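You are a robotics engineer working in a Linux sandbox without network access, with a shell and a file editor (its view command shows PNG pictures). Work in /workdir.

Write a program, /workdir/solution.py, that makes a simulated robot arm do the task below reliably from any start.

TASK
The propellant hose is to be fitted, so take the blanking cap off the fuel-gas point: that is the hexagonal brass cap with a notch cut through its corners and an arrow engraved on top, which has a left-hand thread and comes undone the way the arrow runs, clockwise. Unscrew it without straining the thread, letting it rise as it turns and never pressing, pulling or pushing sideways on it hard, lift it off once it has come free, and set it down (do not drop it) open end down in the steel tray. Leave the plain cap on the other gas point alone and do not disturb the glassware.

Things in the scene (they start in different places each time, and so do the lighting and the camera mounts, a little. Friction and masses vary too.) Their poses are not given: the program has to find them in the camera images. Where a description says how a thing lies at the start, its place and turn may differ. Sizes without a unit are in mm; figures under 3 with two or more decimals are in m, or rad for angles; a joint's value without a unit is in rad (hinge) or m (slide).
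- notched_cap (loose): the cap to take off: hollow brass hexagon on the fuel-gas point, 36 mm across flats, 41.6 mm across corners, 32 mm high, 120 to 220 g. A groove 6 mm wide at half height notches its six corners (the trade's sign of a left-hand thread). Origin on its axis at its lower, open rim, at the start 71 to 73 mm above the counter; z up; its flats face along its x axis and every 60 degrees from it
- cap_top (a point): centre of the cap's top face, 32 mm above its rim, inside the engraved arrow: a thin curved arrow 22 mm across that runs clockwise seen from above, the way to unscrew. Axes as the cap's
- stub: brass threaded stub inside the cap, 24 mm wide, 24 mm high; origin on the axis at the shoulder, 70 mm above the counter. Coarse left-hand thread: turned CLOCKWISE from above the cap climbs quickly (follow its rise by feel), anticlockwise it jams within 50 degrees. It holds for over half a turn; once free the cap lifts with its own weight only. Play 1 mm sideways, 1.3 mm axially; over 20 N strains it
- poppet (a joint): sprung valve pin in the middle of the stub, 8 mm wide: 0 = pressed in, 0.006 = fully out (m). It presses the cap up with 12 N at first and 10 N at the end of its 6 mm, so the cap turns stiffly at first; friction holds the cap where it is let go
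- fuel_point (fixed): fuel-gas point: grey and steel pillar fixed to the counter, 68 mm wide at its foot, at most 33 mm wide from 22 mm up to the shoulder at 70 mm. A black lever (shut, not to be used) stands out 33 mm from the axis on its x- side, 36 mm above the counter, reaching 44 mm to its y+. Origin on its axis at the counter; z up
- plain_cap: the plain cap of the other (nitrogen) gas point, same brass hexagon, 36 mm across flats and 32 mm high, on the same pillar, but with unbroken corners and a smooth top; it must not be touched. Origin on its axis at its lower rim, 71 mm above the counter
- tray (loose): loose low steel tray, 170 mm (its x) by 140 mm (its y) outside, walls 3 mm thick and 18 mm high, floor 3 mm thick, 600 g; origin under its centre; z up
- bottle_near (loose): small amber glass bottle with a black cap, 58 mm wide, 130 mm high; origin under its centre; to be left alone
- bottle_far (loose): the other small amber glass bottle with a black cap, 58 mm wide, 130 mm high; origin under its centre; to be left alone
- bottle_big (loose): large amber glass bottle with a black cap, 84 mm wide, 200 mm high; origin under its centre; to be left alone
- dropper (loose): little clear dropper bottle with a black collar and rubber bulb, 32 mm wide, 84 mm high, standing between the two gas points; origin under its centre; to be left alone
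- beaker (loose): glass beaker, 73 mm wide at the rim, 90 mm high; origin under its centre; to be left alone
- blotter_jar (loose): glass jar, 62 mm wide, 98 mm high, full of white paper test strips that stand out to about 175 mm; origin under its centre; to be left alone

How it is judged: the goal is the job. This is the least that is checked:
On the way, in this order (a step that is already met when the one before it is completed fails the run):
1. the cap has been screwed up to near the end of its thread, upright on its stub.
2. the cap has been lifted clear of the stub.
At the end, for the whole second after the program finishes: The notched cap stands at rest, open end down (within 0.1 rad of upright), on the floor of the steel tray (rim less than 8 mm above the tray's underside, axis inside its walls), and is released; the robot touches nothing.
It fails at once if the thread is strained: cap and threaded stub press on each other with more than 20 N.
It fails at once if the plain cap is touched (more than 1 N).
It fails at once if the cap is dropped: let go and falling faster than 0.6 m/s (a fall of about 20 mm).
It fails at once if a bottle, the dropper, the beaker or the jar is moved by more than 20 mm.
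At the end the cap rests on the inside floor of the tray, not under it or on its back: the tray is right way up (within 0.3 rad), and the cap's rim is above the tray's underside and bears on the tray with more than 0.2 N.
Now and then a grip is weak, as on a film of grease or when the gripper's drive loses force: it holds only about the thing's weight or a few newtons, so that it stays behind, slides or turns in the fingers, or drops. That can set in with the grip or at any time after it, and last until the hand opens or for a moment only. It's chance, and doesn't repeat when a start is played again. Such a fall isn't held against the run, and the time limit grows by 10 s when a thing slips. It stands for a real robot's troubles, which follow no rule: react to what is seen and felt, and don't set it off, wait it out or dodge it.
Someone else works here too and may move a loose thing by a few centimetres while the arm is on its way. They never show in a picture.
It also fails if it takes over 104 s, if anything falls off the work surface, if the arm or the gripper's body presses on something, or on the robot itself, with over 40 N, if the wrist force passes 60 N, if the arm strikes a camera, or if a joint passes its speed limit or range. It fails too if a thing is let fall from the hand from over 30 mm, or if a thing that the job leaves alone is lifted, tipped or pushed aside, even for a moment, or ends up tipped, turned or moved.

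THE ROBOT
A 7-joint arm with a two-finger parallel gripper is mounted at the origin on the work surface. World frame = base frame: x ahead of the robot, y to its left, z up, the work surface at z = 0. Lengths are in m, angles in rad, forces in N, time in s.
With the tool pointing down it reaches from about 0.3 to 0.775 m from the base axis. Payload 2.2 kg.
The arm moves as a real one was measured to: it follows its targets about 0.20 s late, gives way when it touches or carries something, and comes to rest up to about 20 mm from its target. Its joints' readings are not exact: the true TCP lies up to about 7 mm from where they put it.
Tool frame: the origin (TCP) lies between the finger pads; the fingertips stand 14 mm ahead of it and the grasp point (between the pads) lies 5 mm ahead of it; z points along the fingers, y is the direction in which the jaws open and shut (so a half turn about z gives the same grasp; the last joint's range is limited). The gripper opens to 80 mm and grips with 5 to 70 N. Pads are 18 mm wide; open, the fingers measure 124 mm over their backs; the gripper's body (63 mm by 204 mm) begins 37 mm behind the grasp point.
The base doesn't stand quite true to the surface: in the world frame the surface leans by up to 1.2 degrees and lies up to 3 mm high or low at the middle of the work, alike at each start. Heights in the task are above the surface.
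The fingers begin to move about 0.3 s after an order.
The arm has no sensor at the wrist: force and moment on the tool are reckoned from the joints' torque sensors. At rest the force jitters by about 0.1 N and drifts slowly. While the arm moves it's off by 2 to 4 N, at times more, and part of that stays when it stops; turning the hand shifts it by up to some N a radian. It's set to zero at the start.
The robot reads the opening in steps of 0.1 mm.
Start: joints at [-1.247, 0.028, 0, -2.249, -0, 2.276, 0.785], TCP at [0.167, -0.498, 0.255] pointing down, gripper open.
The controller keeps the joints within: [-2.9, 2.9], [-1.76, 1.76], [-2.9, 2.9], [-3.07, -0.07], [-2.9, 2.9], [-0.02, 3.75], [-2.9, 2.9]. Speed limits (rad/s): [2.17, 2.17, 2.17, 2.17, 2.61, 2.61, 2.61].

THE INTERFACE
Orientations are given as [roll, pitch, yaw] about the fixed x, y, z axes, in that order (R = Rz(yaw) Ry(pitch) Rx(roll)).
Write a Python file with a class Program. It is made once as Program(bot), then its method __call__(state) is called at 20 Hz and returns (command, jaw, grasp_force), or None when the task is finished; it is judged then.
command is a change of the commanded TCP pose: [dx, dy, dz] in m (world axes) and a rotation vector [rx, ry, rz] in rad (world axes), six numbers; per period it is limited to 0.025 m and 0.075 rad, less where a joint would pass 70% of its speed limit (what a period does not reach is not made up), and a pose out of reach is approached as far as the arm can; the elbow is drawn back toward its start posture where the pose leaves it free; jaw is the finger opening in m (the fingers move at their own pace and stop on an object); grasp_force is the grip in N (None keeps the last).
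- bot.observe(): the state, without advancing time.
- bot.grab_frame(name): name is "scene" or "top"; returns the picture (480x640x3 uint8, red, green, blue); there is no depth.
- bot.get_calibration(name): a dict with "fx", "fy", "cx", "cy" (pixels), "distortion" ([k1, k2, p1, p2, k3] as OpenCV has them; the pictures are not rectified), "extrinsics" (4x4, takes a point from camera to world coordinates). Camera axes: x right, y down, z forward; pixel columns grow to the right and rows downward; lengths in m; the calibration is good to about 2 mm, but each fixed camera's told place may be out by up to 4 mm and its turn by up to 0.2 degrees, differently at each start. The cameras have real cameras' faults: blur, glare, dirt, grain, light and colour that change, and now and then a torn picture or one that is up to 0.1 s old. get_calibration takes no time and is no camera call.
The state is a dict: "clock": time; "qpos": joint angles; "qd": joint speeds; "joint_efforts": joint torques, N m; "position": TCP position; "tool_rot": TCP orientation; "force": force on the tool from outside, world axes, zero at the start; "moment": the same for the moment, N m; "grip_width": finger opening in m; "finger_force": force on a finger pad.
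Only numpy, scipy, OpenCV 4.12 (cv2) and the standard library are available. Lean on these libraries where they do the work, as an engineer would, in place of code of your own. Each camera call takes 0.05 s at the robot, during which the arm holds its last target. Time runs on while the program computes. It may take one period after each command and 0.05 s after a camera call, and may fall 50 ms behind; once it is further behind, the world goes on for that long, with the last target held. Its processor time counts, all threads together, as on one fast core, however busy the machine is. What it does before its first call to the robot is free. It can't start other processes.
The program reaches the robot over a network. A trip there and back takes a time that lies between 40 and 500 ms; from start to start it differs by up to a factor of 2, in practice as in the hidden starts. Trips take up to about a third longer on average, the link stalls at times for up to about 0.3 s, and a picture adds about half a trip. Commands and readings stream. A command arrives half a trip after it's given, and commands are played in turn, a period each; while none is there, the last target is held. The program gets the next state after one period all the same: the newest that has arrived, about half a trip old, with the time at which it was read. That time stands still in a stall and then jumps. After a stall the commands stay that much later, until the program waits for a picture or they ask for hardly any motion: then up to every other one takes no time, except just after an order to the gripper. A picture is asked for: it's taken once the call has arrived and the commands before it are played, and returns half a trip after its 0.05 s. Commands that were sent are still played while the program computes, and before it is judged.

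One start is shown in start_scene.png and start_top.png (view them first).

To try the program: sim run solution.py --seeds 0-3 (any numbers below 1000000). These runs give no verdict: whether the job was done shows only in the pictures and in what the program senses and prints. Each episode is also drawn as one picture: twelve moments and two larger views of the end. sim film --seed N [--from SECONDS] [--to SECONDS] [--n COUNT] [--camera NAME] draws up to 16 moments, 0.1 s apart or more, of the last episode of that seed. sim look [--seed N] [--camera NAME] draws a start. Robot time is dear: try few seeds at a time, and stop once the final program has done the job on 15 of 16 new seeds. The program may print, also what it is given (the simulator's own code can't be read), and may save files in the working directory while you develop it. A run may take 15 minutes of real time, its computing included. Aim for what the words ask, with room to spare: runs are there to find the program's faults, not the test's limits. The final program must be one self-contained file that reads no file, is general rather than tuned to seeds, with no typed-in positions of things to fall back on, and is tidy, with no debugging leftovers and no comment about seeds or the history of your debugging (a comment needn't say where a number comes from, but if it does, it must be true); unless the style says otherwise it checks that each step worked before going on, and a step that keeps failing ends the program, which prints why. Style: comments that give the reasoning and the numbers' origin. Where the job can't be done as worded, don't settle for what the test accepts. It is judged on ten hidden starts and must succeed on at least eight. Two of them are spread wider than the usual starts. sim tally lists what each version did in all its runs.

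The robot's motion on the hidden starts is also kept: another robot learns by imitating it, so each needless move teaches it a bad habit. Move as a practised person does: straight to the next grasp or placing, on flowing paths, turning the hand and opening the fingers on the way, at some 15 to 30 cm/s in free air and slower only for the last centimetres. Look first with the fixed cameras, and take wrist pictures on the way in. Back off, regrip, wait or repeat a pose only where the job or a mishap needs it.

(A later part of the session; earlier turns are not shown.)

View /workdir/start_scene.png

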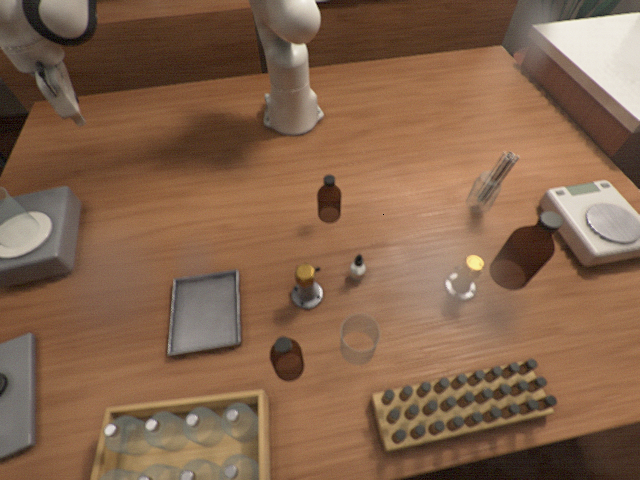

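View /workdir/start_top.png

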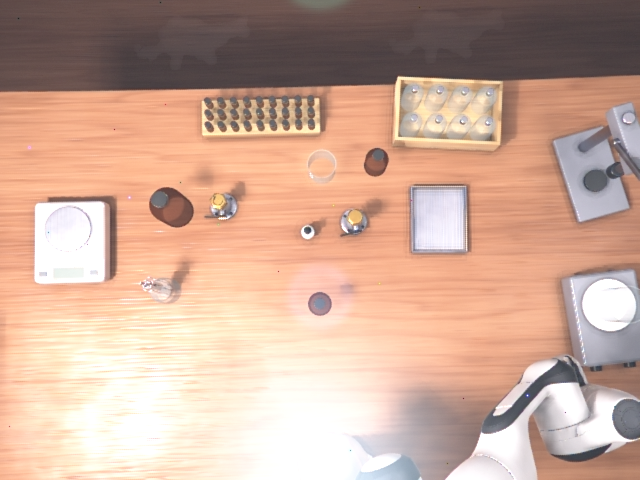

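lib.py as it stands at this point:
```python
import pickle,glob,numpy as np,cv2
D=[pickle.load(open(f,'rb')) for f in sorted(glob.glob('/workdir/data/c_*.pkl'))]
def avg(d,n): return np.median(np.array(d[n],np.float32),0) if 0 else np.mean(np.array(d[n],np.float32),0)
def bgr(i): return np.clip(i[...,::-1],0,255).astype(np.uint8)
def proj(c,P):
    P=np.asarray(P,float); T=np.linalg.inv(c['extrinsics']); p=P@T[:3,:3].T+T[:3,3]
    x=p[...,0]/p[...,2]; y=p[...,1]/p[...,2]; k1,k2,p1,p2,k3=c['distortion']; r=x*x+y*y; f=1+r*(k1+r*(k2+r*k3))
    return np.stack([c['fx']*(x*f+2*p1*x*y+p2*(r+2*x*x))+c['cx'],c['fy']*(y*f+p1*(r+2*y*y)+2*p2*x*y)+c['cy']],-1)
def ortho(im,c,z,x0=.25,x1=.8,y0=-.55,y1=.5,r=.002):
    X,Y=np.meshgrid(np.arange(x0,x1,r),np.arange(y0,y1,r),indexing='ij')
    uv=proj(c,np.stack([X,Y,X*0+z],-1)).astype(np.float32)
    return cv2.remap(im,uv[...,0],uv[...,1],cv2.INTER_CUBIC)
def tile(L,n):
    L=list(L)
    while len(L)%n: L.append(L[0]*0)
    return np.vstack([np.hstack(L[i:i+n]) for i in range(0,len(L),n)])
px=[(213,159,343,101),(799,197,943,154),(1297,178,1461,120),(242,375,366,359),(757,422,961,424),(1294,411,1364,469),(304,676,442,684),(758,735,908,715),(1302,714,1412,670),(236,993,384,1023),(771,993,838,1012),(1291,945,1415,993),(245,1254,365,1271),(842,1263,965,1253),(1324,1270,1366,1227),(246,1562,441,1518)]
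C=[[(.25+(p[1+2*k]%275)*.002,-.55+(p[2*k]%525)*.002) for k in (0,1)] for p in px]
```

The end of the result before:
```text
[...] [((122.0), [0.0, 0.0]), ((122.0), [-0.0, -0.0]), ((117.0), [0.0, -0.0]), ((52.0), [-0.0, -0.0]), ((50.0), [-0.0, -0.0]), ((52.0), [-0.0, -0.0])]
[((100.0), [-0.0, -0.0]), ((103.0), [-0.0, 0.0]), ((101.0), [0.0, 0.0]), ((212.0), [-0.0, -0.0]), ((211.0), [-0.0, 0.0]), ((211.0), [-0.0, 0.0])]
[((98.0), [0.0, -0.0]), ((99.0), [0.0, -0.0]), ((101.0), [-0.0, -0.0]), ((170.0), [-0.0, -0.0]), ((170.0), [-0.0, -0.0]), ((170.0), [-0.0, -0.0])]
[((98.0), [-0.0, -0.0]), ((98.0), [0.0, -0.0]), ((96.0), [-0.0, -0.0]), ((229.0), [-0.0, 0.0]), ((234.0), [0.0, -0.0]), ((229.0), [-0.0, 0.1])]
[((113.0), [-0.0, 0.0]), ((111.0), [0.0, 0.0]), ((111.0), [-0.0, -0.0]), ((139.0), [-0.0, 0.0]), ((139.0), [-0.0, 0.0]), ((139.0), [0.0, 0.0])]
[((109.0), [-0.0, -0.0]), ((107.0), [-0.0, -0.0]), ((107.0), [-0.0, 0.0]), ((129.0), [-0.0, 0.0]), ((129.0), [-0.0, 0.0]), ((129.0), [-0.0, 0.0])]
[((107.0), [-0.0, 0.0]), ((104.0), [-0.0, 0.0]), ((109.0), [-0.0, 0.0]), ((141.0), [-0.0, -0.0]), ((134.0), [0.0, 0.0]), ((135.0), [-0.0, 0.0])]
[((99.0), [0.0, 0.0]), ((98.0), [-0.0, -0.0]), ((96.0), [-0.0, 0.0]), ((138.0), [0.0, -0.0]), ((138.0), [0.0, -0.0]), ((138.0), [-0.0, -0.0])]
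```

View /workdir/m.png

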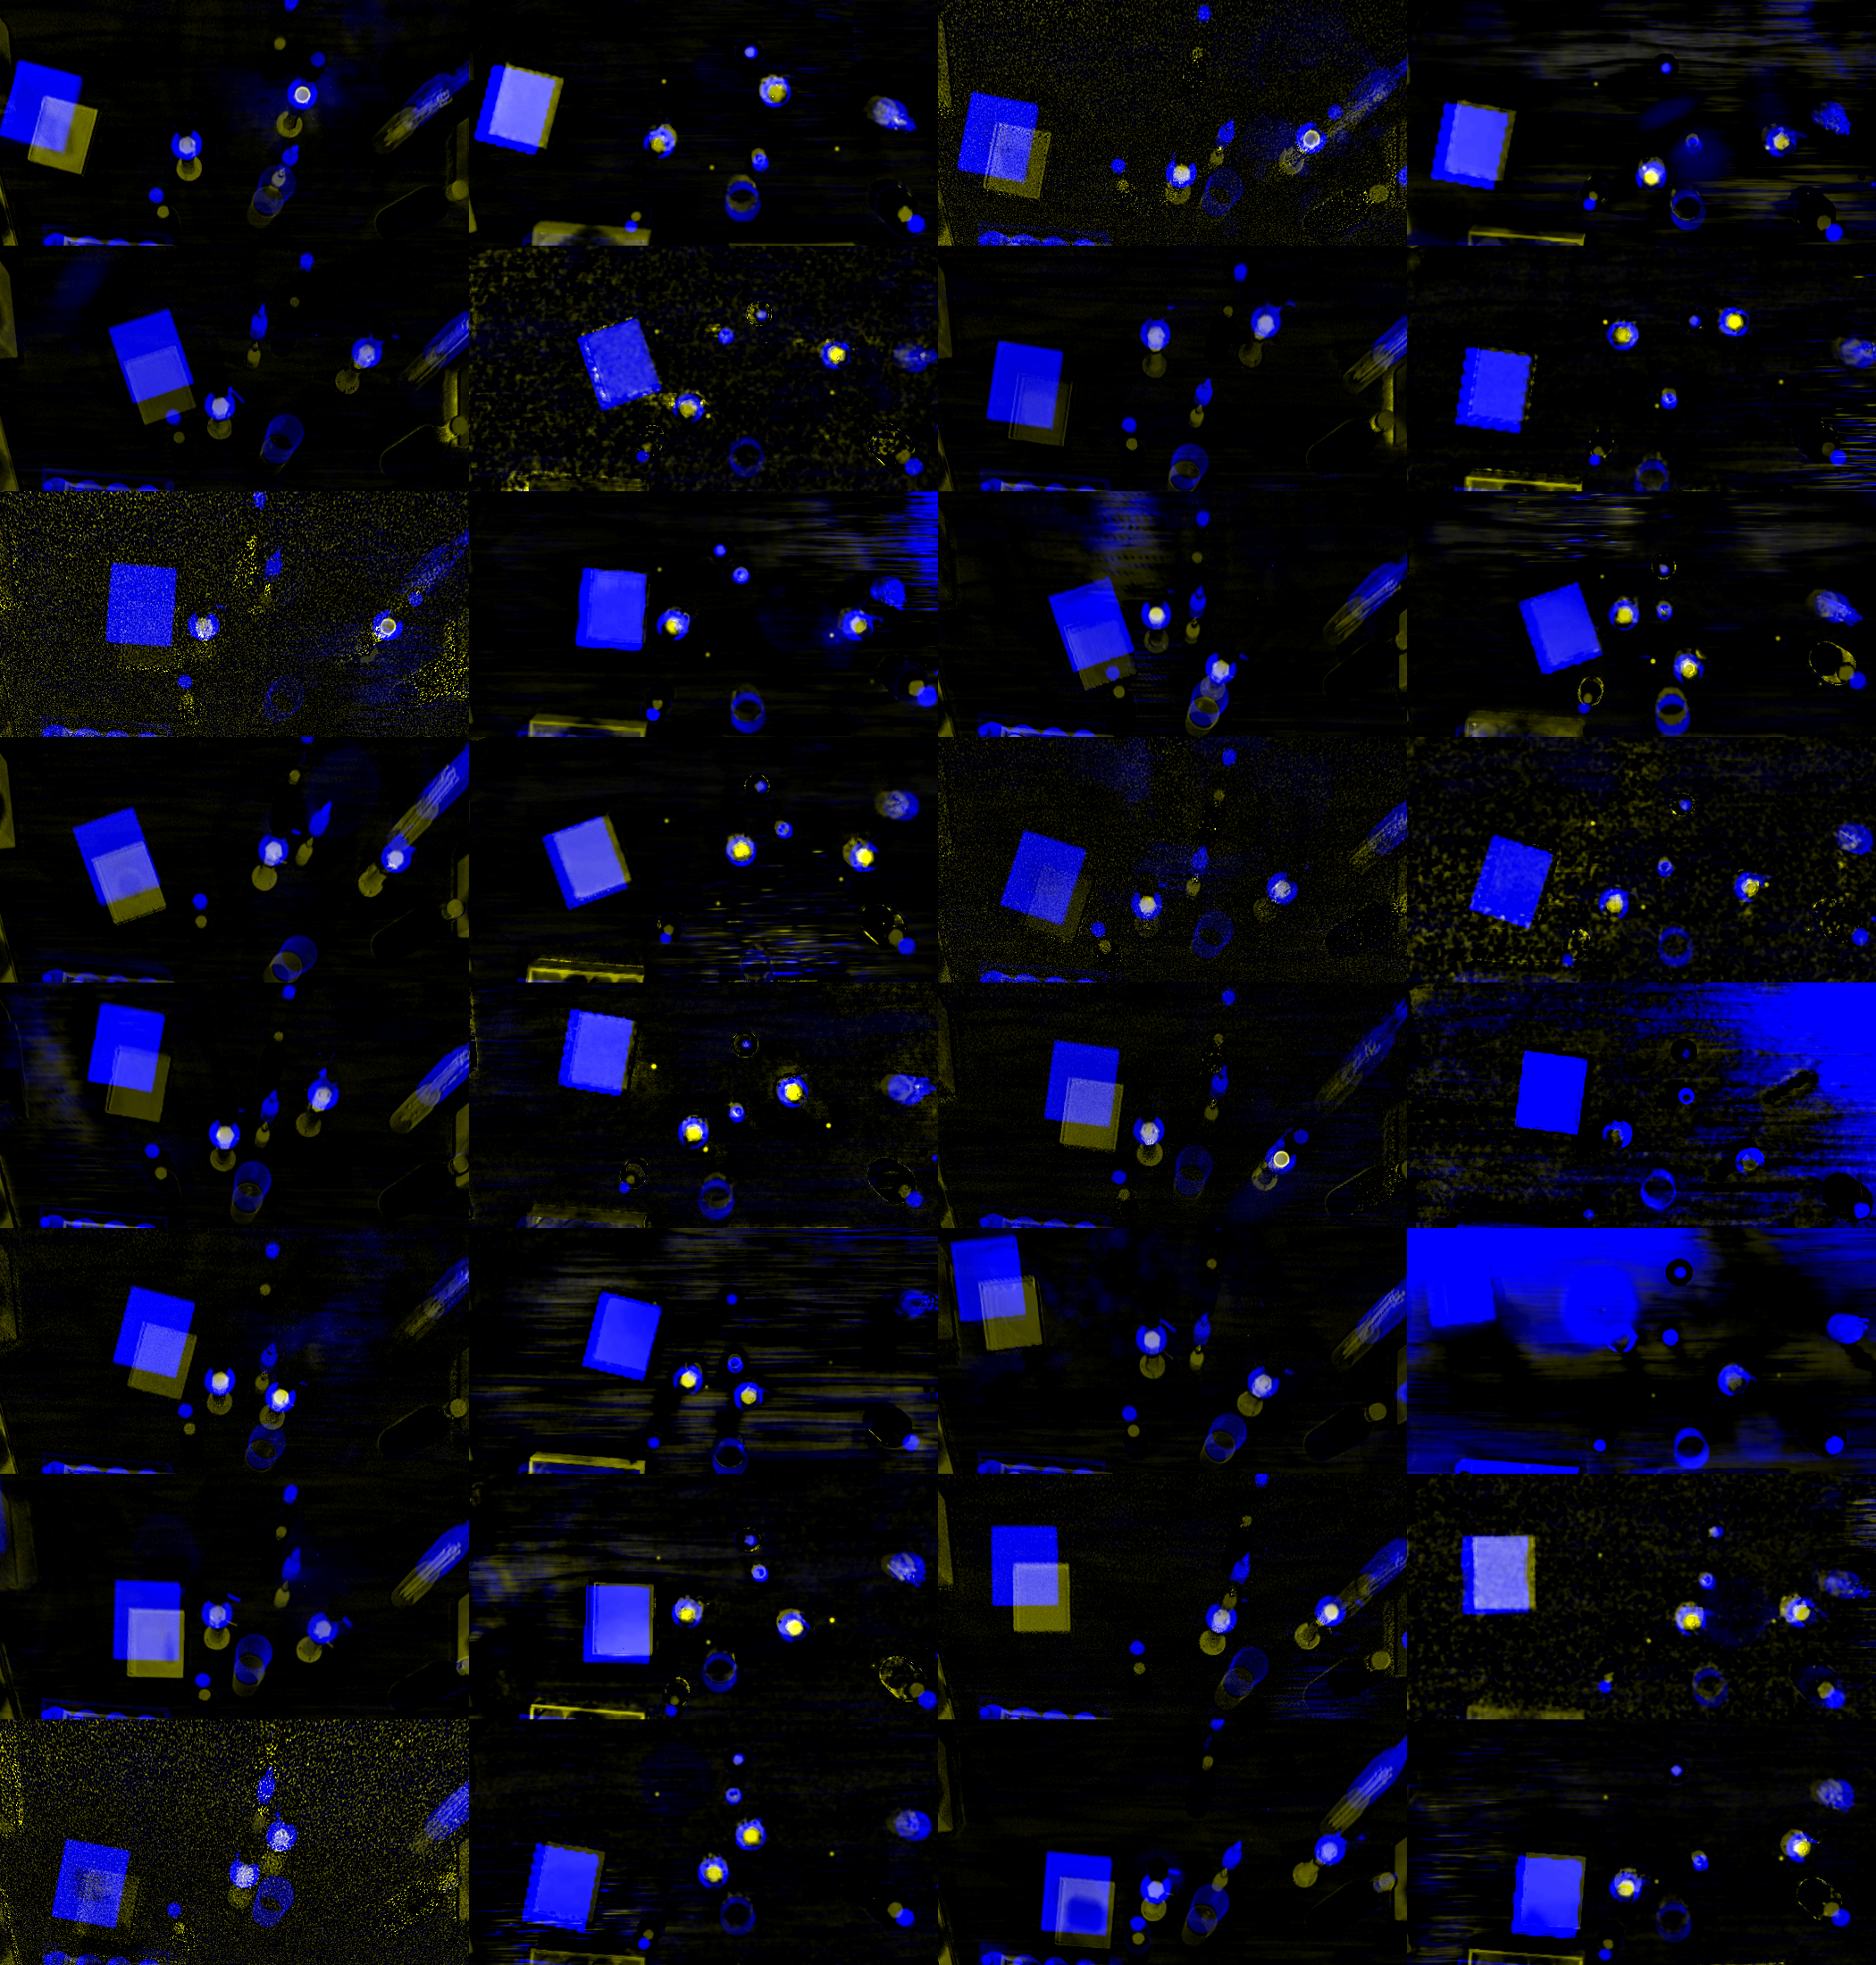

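```bash
cd /workdir; cat > t2.py <<'E'
from lib import *
from scipy import ndimage as ni
def patch(im,c,p,yaw=0,h=.03,r=.0005,z=None):
    a=np.arange(-h,h+r/2,r); U,V=np.meshgrid(a,a,indexing='ij')
    X=p[0]+np.cos(yaw)*U-np.sin(yaw)*V; Y=p[1]+np.sin(yaw)*U+np.cos(yaw)*V
    uv=proj(c,np.stack([X,Y,X*0+p[2]],-1)).astype(np.float32)
    return cv2.remap(im,uv[...,0],uv[...,1],cv2.INTER_CUBIC)
notch=[0,1,1,0,0,1,0,1,1,0,1,1,0,0,0,1]
# ridge search for centre
ph=np.radians(np.arange(0,360,10))
def ridge(im,c,xy,R=.0105):
    P=patch(np.log(im[...,:2].mean(-1)+5),c,(*xy,.104),h=.03)
    best=[]
    o=np.arange(-20,21); A,B=np.meshgrid(o,o,indexing='ij')
    S=[ni.map_coordinates(P,[60+A[...,None]+r*2000*np.cos(ph),60+B[...,None]+r*2000*np.sin(ph)],order=1,mode='nearest') for r in(R-.004,R,R+.004)]
    s=np.clip(np.minimum(S[0],S[2])-S[1],-.05,.1).mean(-1)
    i=np.unravel_index(s.argmax(),s.shape); return np.array(xy)+np.array([o[i[0]],o[i[1]]])*.0005,s.max()
if __name__=='__main__':
  L=[];res=[]
  for d,c,k in zip(D,C,notch):
    r=[]
    for n in('top','scene'):
        im=avg(d,n).astype(np.float32)
        p,s=ridge(im,d['cal'][n],c[k]); p2,s2=ridge(im,d['cal'][n],c[1-k]); r.append(p)
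        print(n,p.round(4),round(s,3),round(s2,3),end=' | ')
        P=patch(im,d['cal'][n],(*p,.104),h=.025,r=.00025); L.append(bgr(P))
    print(((r[0]-r[1])*1000).round(1)); res.append(r)
  pickle.dump(res,open('cen.pkl','wb'))
  cv2.imwrite('m.png',tile(L,8))
E
python3 t2.py
```

View /workdir/m.png

```text
top [ 0.568  -0.1235] 0.048 0.032 | scene [ 0.5735 -0.1325] 0.01 0.002 | [-5.5  9. ]
top [0.5655 0.2865] 0.043 0.012 | scene [0.5655 0.296 ] 0.009 0.005 | [ 0.  -9.5]
top [0.4925 0.2715] 0.039 -0.0 | scene [0.489  0.2695] 0.038 0.001 | [3.5 2. ]
top [ 0.4485 -0.0655] 0.055 0.022 | scene [ 0.4485 -0.063 ] 0.04 0.01 | [ 0.  -2.5]
top [ 0.548 -0.092] 0.061 0.011 | scene [ 0.551  -0.0935] 0.036 0.025 | [-3.   1.5]
top [0.6455 0.0815] 0.063 0.015 | scene [0.648 0.083] 0.042 0.009 | [-2.5 -1.5]
top [0.5035 0.0595] 0.053 0.006 | scene [0.505 0.062] -0.002 0.011 | [-1.5 -2.5]
top [0.5845 0.2175] 0.065 0.013 | scene [0.59  0.221] -0.002 -0.001 | [-5.5 -3.5]
top [0.4935 0.1745] 0.06 0.039 | scene [0.5    0.1725] 0.005 -0.007 | [-6.5  2. ]
top [ 0.588  -0.0785] 0.014 0.014 | scene [ 0.5805 -0.078 ] 0.03 0.004 | [ 7.5 -0.5]
top [0.625 0.076] 0.035 0.002 | scene [0.618  0.0755] 0.004 -0.002 | [7.  0.5]
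top [0.59   0.1805] 0.018 0.0 | scene [0.596 0.178] 0.019 0.009 | [-6.   2.5]
top [ 0.5605 -0.06  ] 0.068 0.024 | scene [ 0.5635 -0.063 ] 0.044 0.0 | [-3.  3.]
top [0.5765 0.0865] 0.068 0.014 | scene [0.574  0.0845] 0.011 -0.002 | [2.5 2. ]
top [ 0.592 -0.002] 0.044 0.017 | scene [ 0.5945 -0.0025] 0.049 0.004 | [-2.5  0.5]
top [0.5355 0.3325] 0.059 0.021 | scene [0.543 0.326] 0.057 0.009 | [-7.5  6.5]
```

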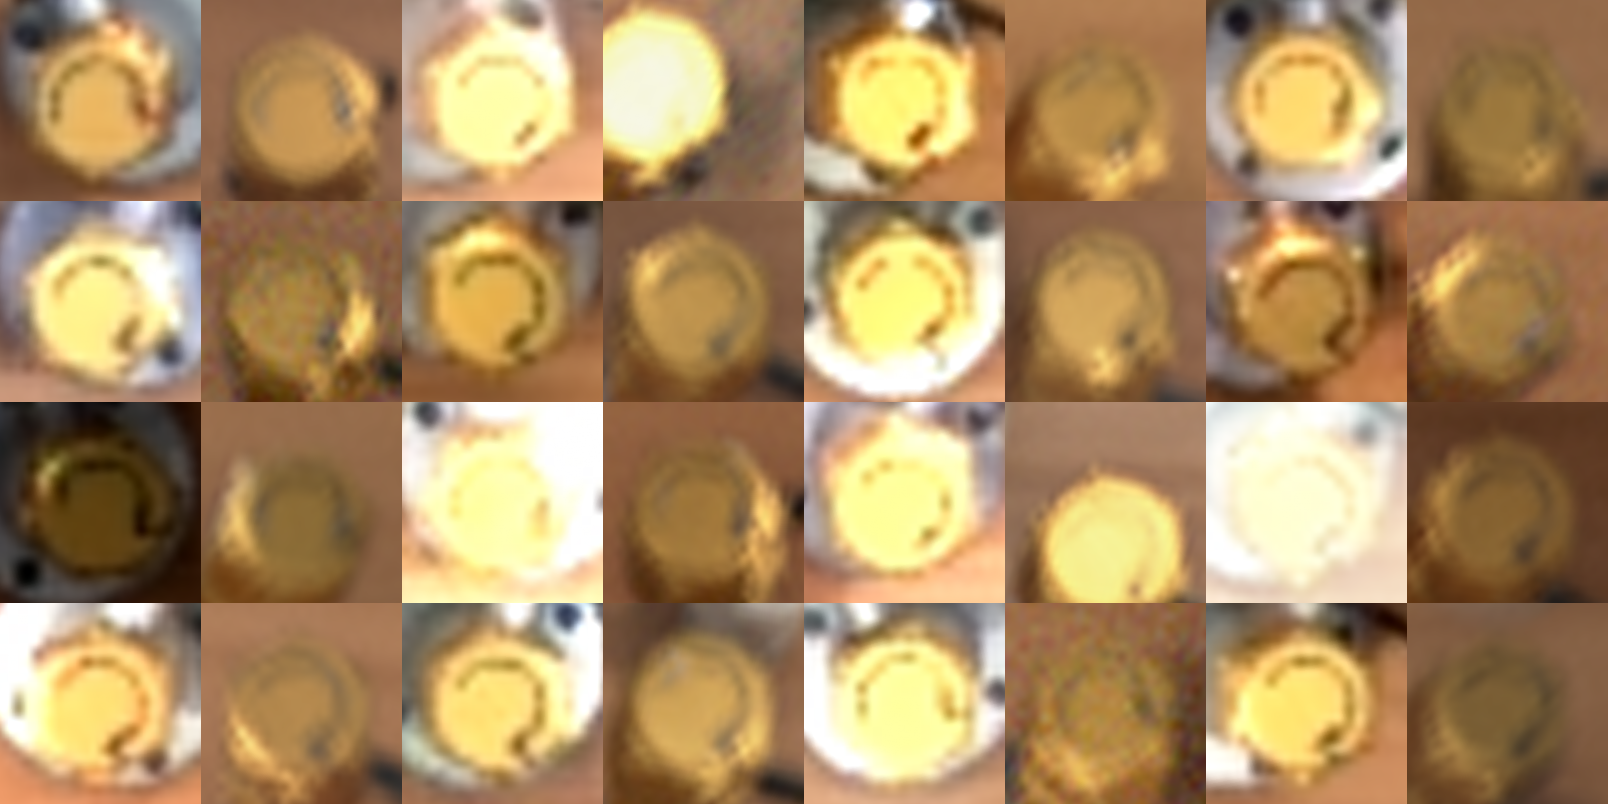

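```bash
cd /workdir; cat > t3.py <<'E'
from t2 import *
from scipy.optimize import minimize
cen=pickle.load(open('cen.pkl','rb'))
h=.014;r=.0005
a=np.arange(-h,h+r/2,r);U,V=np.meshgrid(a,a,indexing='ij');R=np.hypot(U,V);A=np.degrees(np.arctan2(V,U))
T=((abs(R-.0107)<.0006)&((A%360)<205)).astype(np.float32); T[(abs(R-.0107)<.0022*(A+15)/28)&(A>-15)&(A<13)]=1
T=cv2.GaussianBlur(T,(0,0),2.4); M=R<.0138
def ncc(P,T):
    B=np.stack([U[M]*0+1,U[M],V[M]],1); Q=np.linalg.qr(B)[0]
    p=-P[M];t=T[M];p=p-Q@(Q.T@p);t=t-Q@(Q.T@t); return p@t/np.linalg.norm(p)/np.linalg.norm(t)
fits=[]
for d,c in zip(D,cen):
    im=np.log(avg(d,'top').mean(-1)+5).astype(np.float32); cal=d['cal']['top']
    f=lambda v:-ncc(patch(im,cal,(v[0]/1e3,v[1]/1e3,.104),v[2]/10,h,r),T)
    y=min(np.arange(0,63,1.),key=lambda y:f([*c[0]*1e3,y])); x0=np.array([*c[0]*1e3,y])
    o=minimize(f,x0,method='Nelder-Mead',options=dict(initial_simplex=np.vstack([x0,x0+np.eye(3)])))
    p=np.array([o.x[0]/1e3,o.x[1]/1e3,.104]);yaw=o.x[2]/10
    # lever
    best=[]
    for ly in np.radians(np.arange(-80,80,.5)):
        s=np.linspace(.012,.041,12)
        def g(u):
            P=np.stack([p[0]+np.cos(ly)*u-np.sin(ly)*s,p[1]+np.sin(ly)*u+np.cos(ly)*s,s*0+.038],-1);uv=proj(cal,P)
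            return ni.map_coordinates(im,[uv[:,1],uv[:,0]],order=1)
        best.append(((np.minimum(g(-.026),g(-.036))-g(-.031)).mean(),np.degrees(ly)))
    b=max(best)
    print(p.round(4),round(np.degrees(yaw),1),round(-o.fun,2),np.round(b,2),round(np.degrees(yaw)-b[1],1)); fits.append((p,yaw))
pickle.dump(fits,open('fits.pkl','wb'))
out=[]
for z in(.104,.098,.038):
  Ps=[patch(avg(d,'top').astype(np.float32),d['cal']['top'],(p[0],p[1],z),y,.06 if z<.05 else .03,.0002 if z<.05 else .0001) for d,(p,y) in zip(D,fits)]
  out.append(bgr(np.mean([P/P.mean()*140 for P in Ps],0)))
cv2.imwrite('m.png',np.hstack(out))
E
python3 t3.py
```

View /workdir/m.png

```text
[ 0.5692 -0.1241  0.104 ] 79.5 0.88 [ 0.48 28.5 ] 51.0
[0.5659 0.2856 0.104 ] 35.0 0.82 [  0.03 -24.5 ] 59.5
[0.4923 0.27   0.104 ] 21.9 0.79 [  0.61 -31.  ] 52.9
[ 0.4484 -0.0666  0.104 ] 68.3 0.84 [0.4 4. ] 64.3
[ 0.5488 -0.0929  0.104 ] 33.8 0.81 [  0.3 -18. ] 51.8
[0.6455 0.0804 0.104 ] 18.7 0.89 [  0.35 -33.  ] 51.7
[0.5031 0.0595 0.104 ] 36.1 0.78 [  0.35 -21.  ] 57.1
[0.5858 0.2175 0.104 ] 34.3 0.87 [  0.28 -13.  ] 47.3
[0.4944 0.1749 0.104 ] 59.5 0.89 [ 0.95 17.5 ] 42.0
[ 0.5885 -0.0792  0.104 ] 68.1 0.71 [ 0.38 18.5 ] 49.6
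[0.6254 0.0754 0.104 ] 34.0 0.79 [  0.09 -31.  ] 65.0
[0.5904 0.1807 0.104 ] 12.7 0.8 [  0.11 -36.5 ] 49.2
[ 0.5607 -0.0601  0.104 ] 14.7 0.87 [  0.45 -26.  ] 40.7
[0.5771 0.0854 0.104 ] 22.3 0.88 [  0.37 -18.5 ] 40.8
[ 0.5915 -0.0018  0.104 ] 76.0 0.81 [ 0.17 24.5 ] 51.5
[0.5354 0.3328 0.104 ] 25.4 0.9 [  0.73 -33.5 ] 58.9
```

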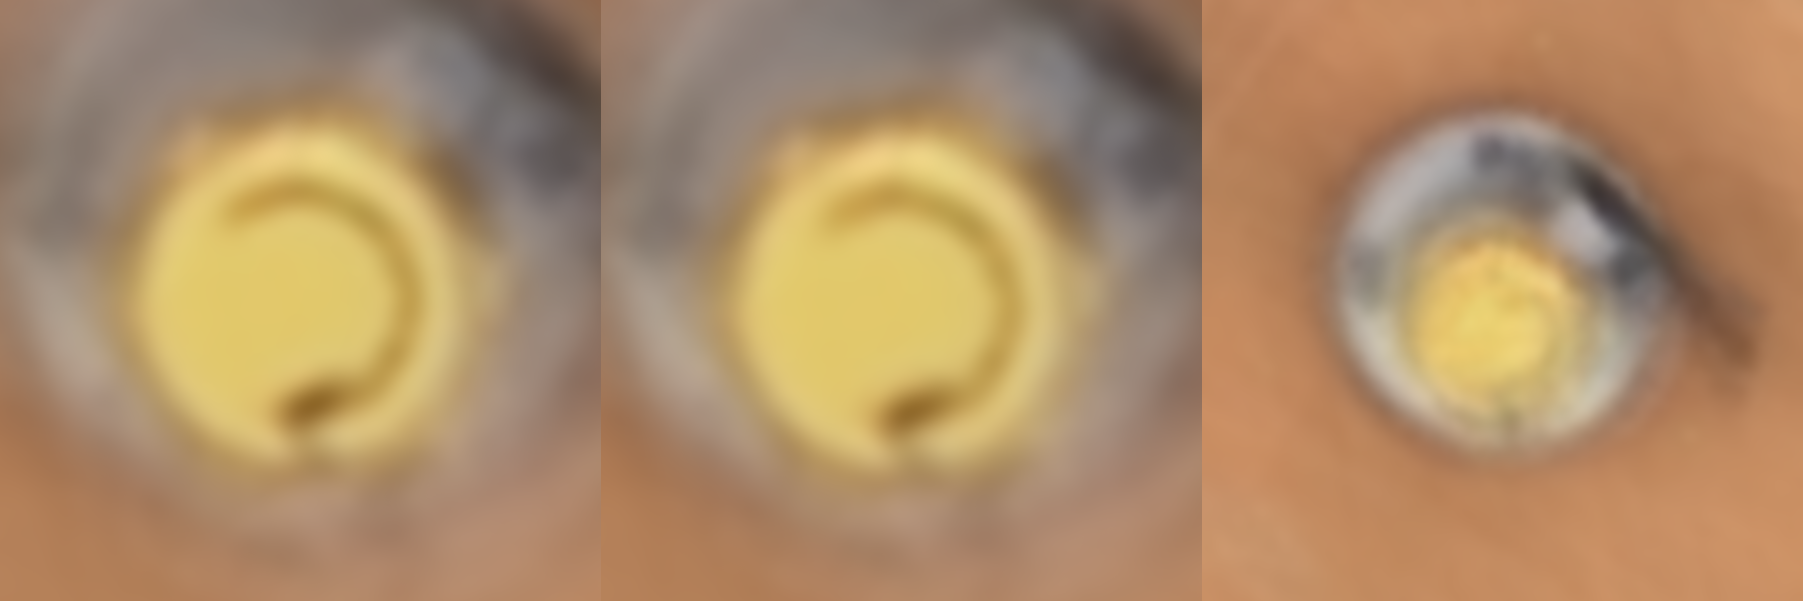

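```bash
cd /workdir; cat > t4.py <<'E'
from t2 import *
fits=pickle.load(open('fits.pkl','rb'))
ph=np.radians(np.arange(0,360,5)); H=[]
for d,(p,y) in zip(D,fits):
    im=avg(d,'top'); f=(im[...,1]-im[...,2])-(im[...,0]-im[...,1])*.5; f=im[...,0]-im[...,2]
    v=0
    for r in(.0185,.0195,.0205):
        uv=proj(d['cal']['top'],np.stack([p[0]+r*np.cos(ph+y),p[1]+r*np.sin(ph+y),ph*0+.098],-1))
        v=v+ni.map_coordinates(f,[uv[:,1],uv[:,0]],order=3)
    h=(v*np.exp(6j*ph)).mean()/im.mean(); H.append(h); print(round(np.degrees(np.angle(h))/6%60,1),round(abs(h),3))
print(np.degrees(np.angle(sum(H)))/6%60)
E
python3 t4.py
cat > e1.py <<'E'
import numpy as np, pickle, os, time
from scipy.spatial.transform import Rotation as Ro
class Program:
    def __init__(s,bot):
        s.bot=bot; s.log=[]; s.pics=[]; s.st=bot.observe(); s.g=s.run()
        s.p=np.array([.167,-.498,.255]); s.R=Ro.from_euler('xyz',[np.pi,0,-1.247]); s.yaw=-1.247
    def __call__(s,st):
        s.st=st
        c=next(s.g,None)
        s.log.append((st,s.p.copy(),s.yaw))
        if c is None: pickle.dump((s.log,s.pics,{n:s.bot.get_calibration(n) for n in('scene','top')}),open('/workdir/data/e1_%d.pkl'%(time.time()*1000),'wb'))
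        return c
    def mv(s,p,yaw,T,hold=0,jaw=.08,lin=False):
        p0,y0=s.p.copy(),s.yaw; n=int(T*20)
        for i in range(1,n+1+int(hold*20)):
            u=min(i/n,1); u=u if lin else u**3*(10-15*u+6*u*u)
            q=p0+(np.array(p)-p0)*u; y=y0+(yaw-y0)*u
            c=np.r_[q-s.p,0,0,y-s.yaw]; s.p=q; s.yaw=y
            yield c,jaw,20
    def pic(s): s.pics.append((s.st,s.bot.grab_frame('scene'),s.bot.grab_frame('top')))
    def run(s):
        yield from s.mv([.53,-.05,.24],1.9,3.5,1.5); s.pic()
        yield from s.mv([.53,-.05,.24],-1.0,4,1,lin=True); s.pic()
        yield from s.mv([.53,-.05,.24],-2.9,3,1,lin=True); s.pic()
        for d in ([0,0,.02],[0,0,0],[.02,0,0],[0,0,0],[0,.02,0],[0,0,0]):
            yield from s.mv(np.array([.53,-.05,.24])+d,-2.9,1.5,.5,lin=True)
E
sim run e1.py --seeds 1-2
```

```text
33.9 0.103
16.5 0.018
40.8 0.107
21.6 0.109
39.4 0.098
39.4 0.078
31.8 0.063
33.1 0.095
43.9 0.095
30.5 0.057
28.2 0.056
43.4 0.003
45.8 0.074
39.8 0.128
40.2 0.125
30.0 0.082
36.28708950962928
seed 1: ran (28.65 s)
  peaks (forces smoothed over 0.04 s; joint_speed as a share of its limit): {'wrist_N': 0.47, 'joint_speed': 0.7}
seed 2: ran (28.59 s)
  peaks (forces smoothed over 0.04 s; joint_speed as a share of its limit): {'wrist_N': 0.47, 'joint_speed': 0.7}
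seed 1 drawn, picture: /workdir/pics/film_18_1.png
seed 2 drawn, picture: /workdir/pics/film_18_2.png
2 run
```

```bash
cd /workdir; cat >> lib.py <<'E'
def plot(rows,t,fn='p.png',W=1500,H=170):
    out=[]
    cols=[(0,0,220),(0,150,0),(220,0,0),(0,0,0),(200,0,200),(0,160,200),(150,150,0)]
    for name,Y in rows:
        Y=np.asarray(Y,float).reshape(len(t),-1); im=np.full((H,W,3),255,np.uint8); lo,hi=np.nanmin(Y),np.nanmax(Y); hi=max(hi,lo+1e-6)
        st=10**np.floor(np.log10((hi-lo)/2)); st*=1 if (hi-lo)/st<7 else 2 if (hi-lo)/st<14 else 5
        fy=lambda v:H-8-(v-lo)/(hi-lo)*(H-16); fx=lambda v:50+(v-t[0])/(t[-1]-t[0])*(W-60)
        for v in np.arange(np.ceil(lo/st)*st,hi,st):
            cv2.line(im,(50,int(fy(v))),(W,int(fy(v))),(215,)*3); cv2.putText(im,'%.4g'%round(v,6),(0,int(fy(v))+4),0,.4,(0,0,0))
        for v in range(int(t[0])+1,int(t[-1])+1):
            cv2.line(im,(int(fx(v)),0),(int(fx(v)),H),(225,)*3); cv2.putText(im,str(v),(int(fx(v)),H-2),0,.35,(0,0,0))
        for k in range(Y.shape[1]):
            cv2.polylines(im,[np.stack([fx(np.asarray(t)),fy(np.nan_to_num(Y[:,k]))],1).astype(np.int32)],False,cols[k],1,cv2.LINE_AA)
        cv2.putText(im,name,(60,14),0,.5,(0,0,0)); im[-1]=0; out.append(im)
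    cv2.imwrite(fn,np.vstack(out))
E
cat > a1.py <<'E'
from lib import *
from scipy.spatial.transform import Rotation as Ro
for k,f in enumerate(sorted(glob.glob('data/e1_*'))):
    log,pics,cal=pickle.load(open(f,'rb'))
    G=lambda k:np.array([l[0][k] for l in log]); t=G('clock'); P=np.array([l[1] for l in log]); Y=np.array([l[2] for l in log])
    e=(Ro.from_euler('xyz',G('tool_rot'))*Ro.from_euler('xyz',np.c_[Y*0+np.pi,Y*0,Y]).inv()).as_rotvec()
    plot([('pos-cmd mm',np.clip(G('position')-P,-.025,.025)*1e3),('pos',np.clip(G('position')-[.53,-.05,.24],-.03,.03)*1e3),('tilt',np.degrees(e[:,:2])),('yaw err',np.clip(np.degrees(e[:,2]),-20,20)),('F',G('force')),('M',G('moment')),('q',G('qpos'))],t,f'p{k}.png')
    cv2.imwrite(f'm{k}.png',tile([bgr(p[i]) for i in(1,2) for p in pics],3))
E
python3 a1.py
```

View /workdir/p0.png

View /workdir/p1.png

View /workdir/m0.png

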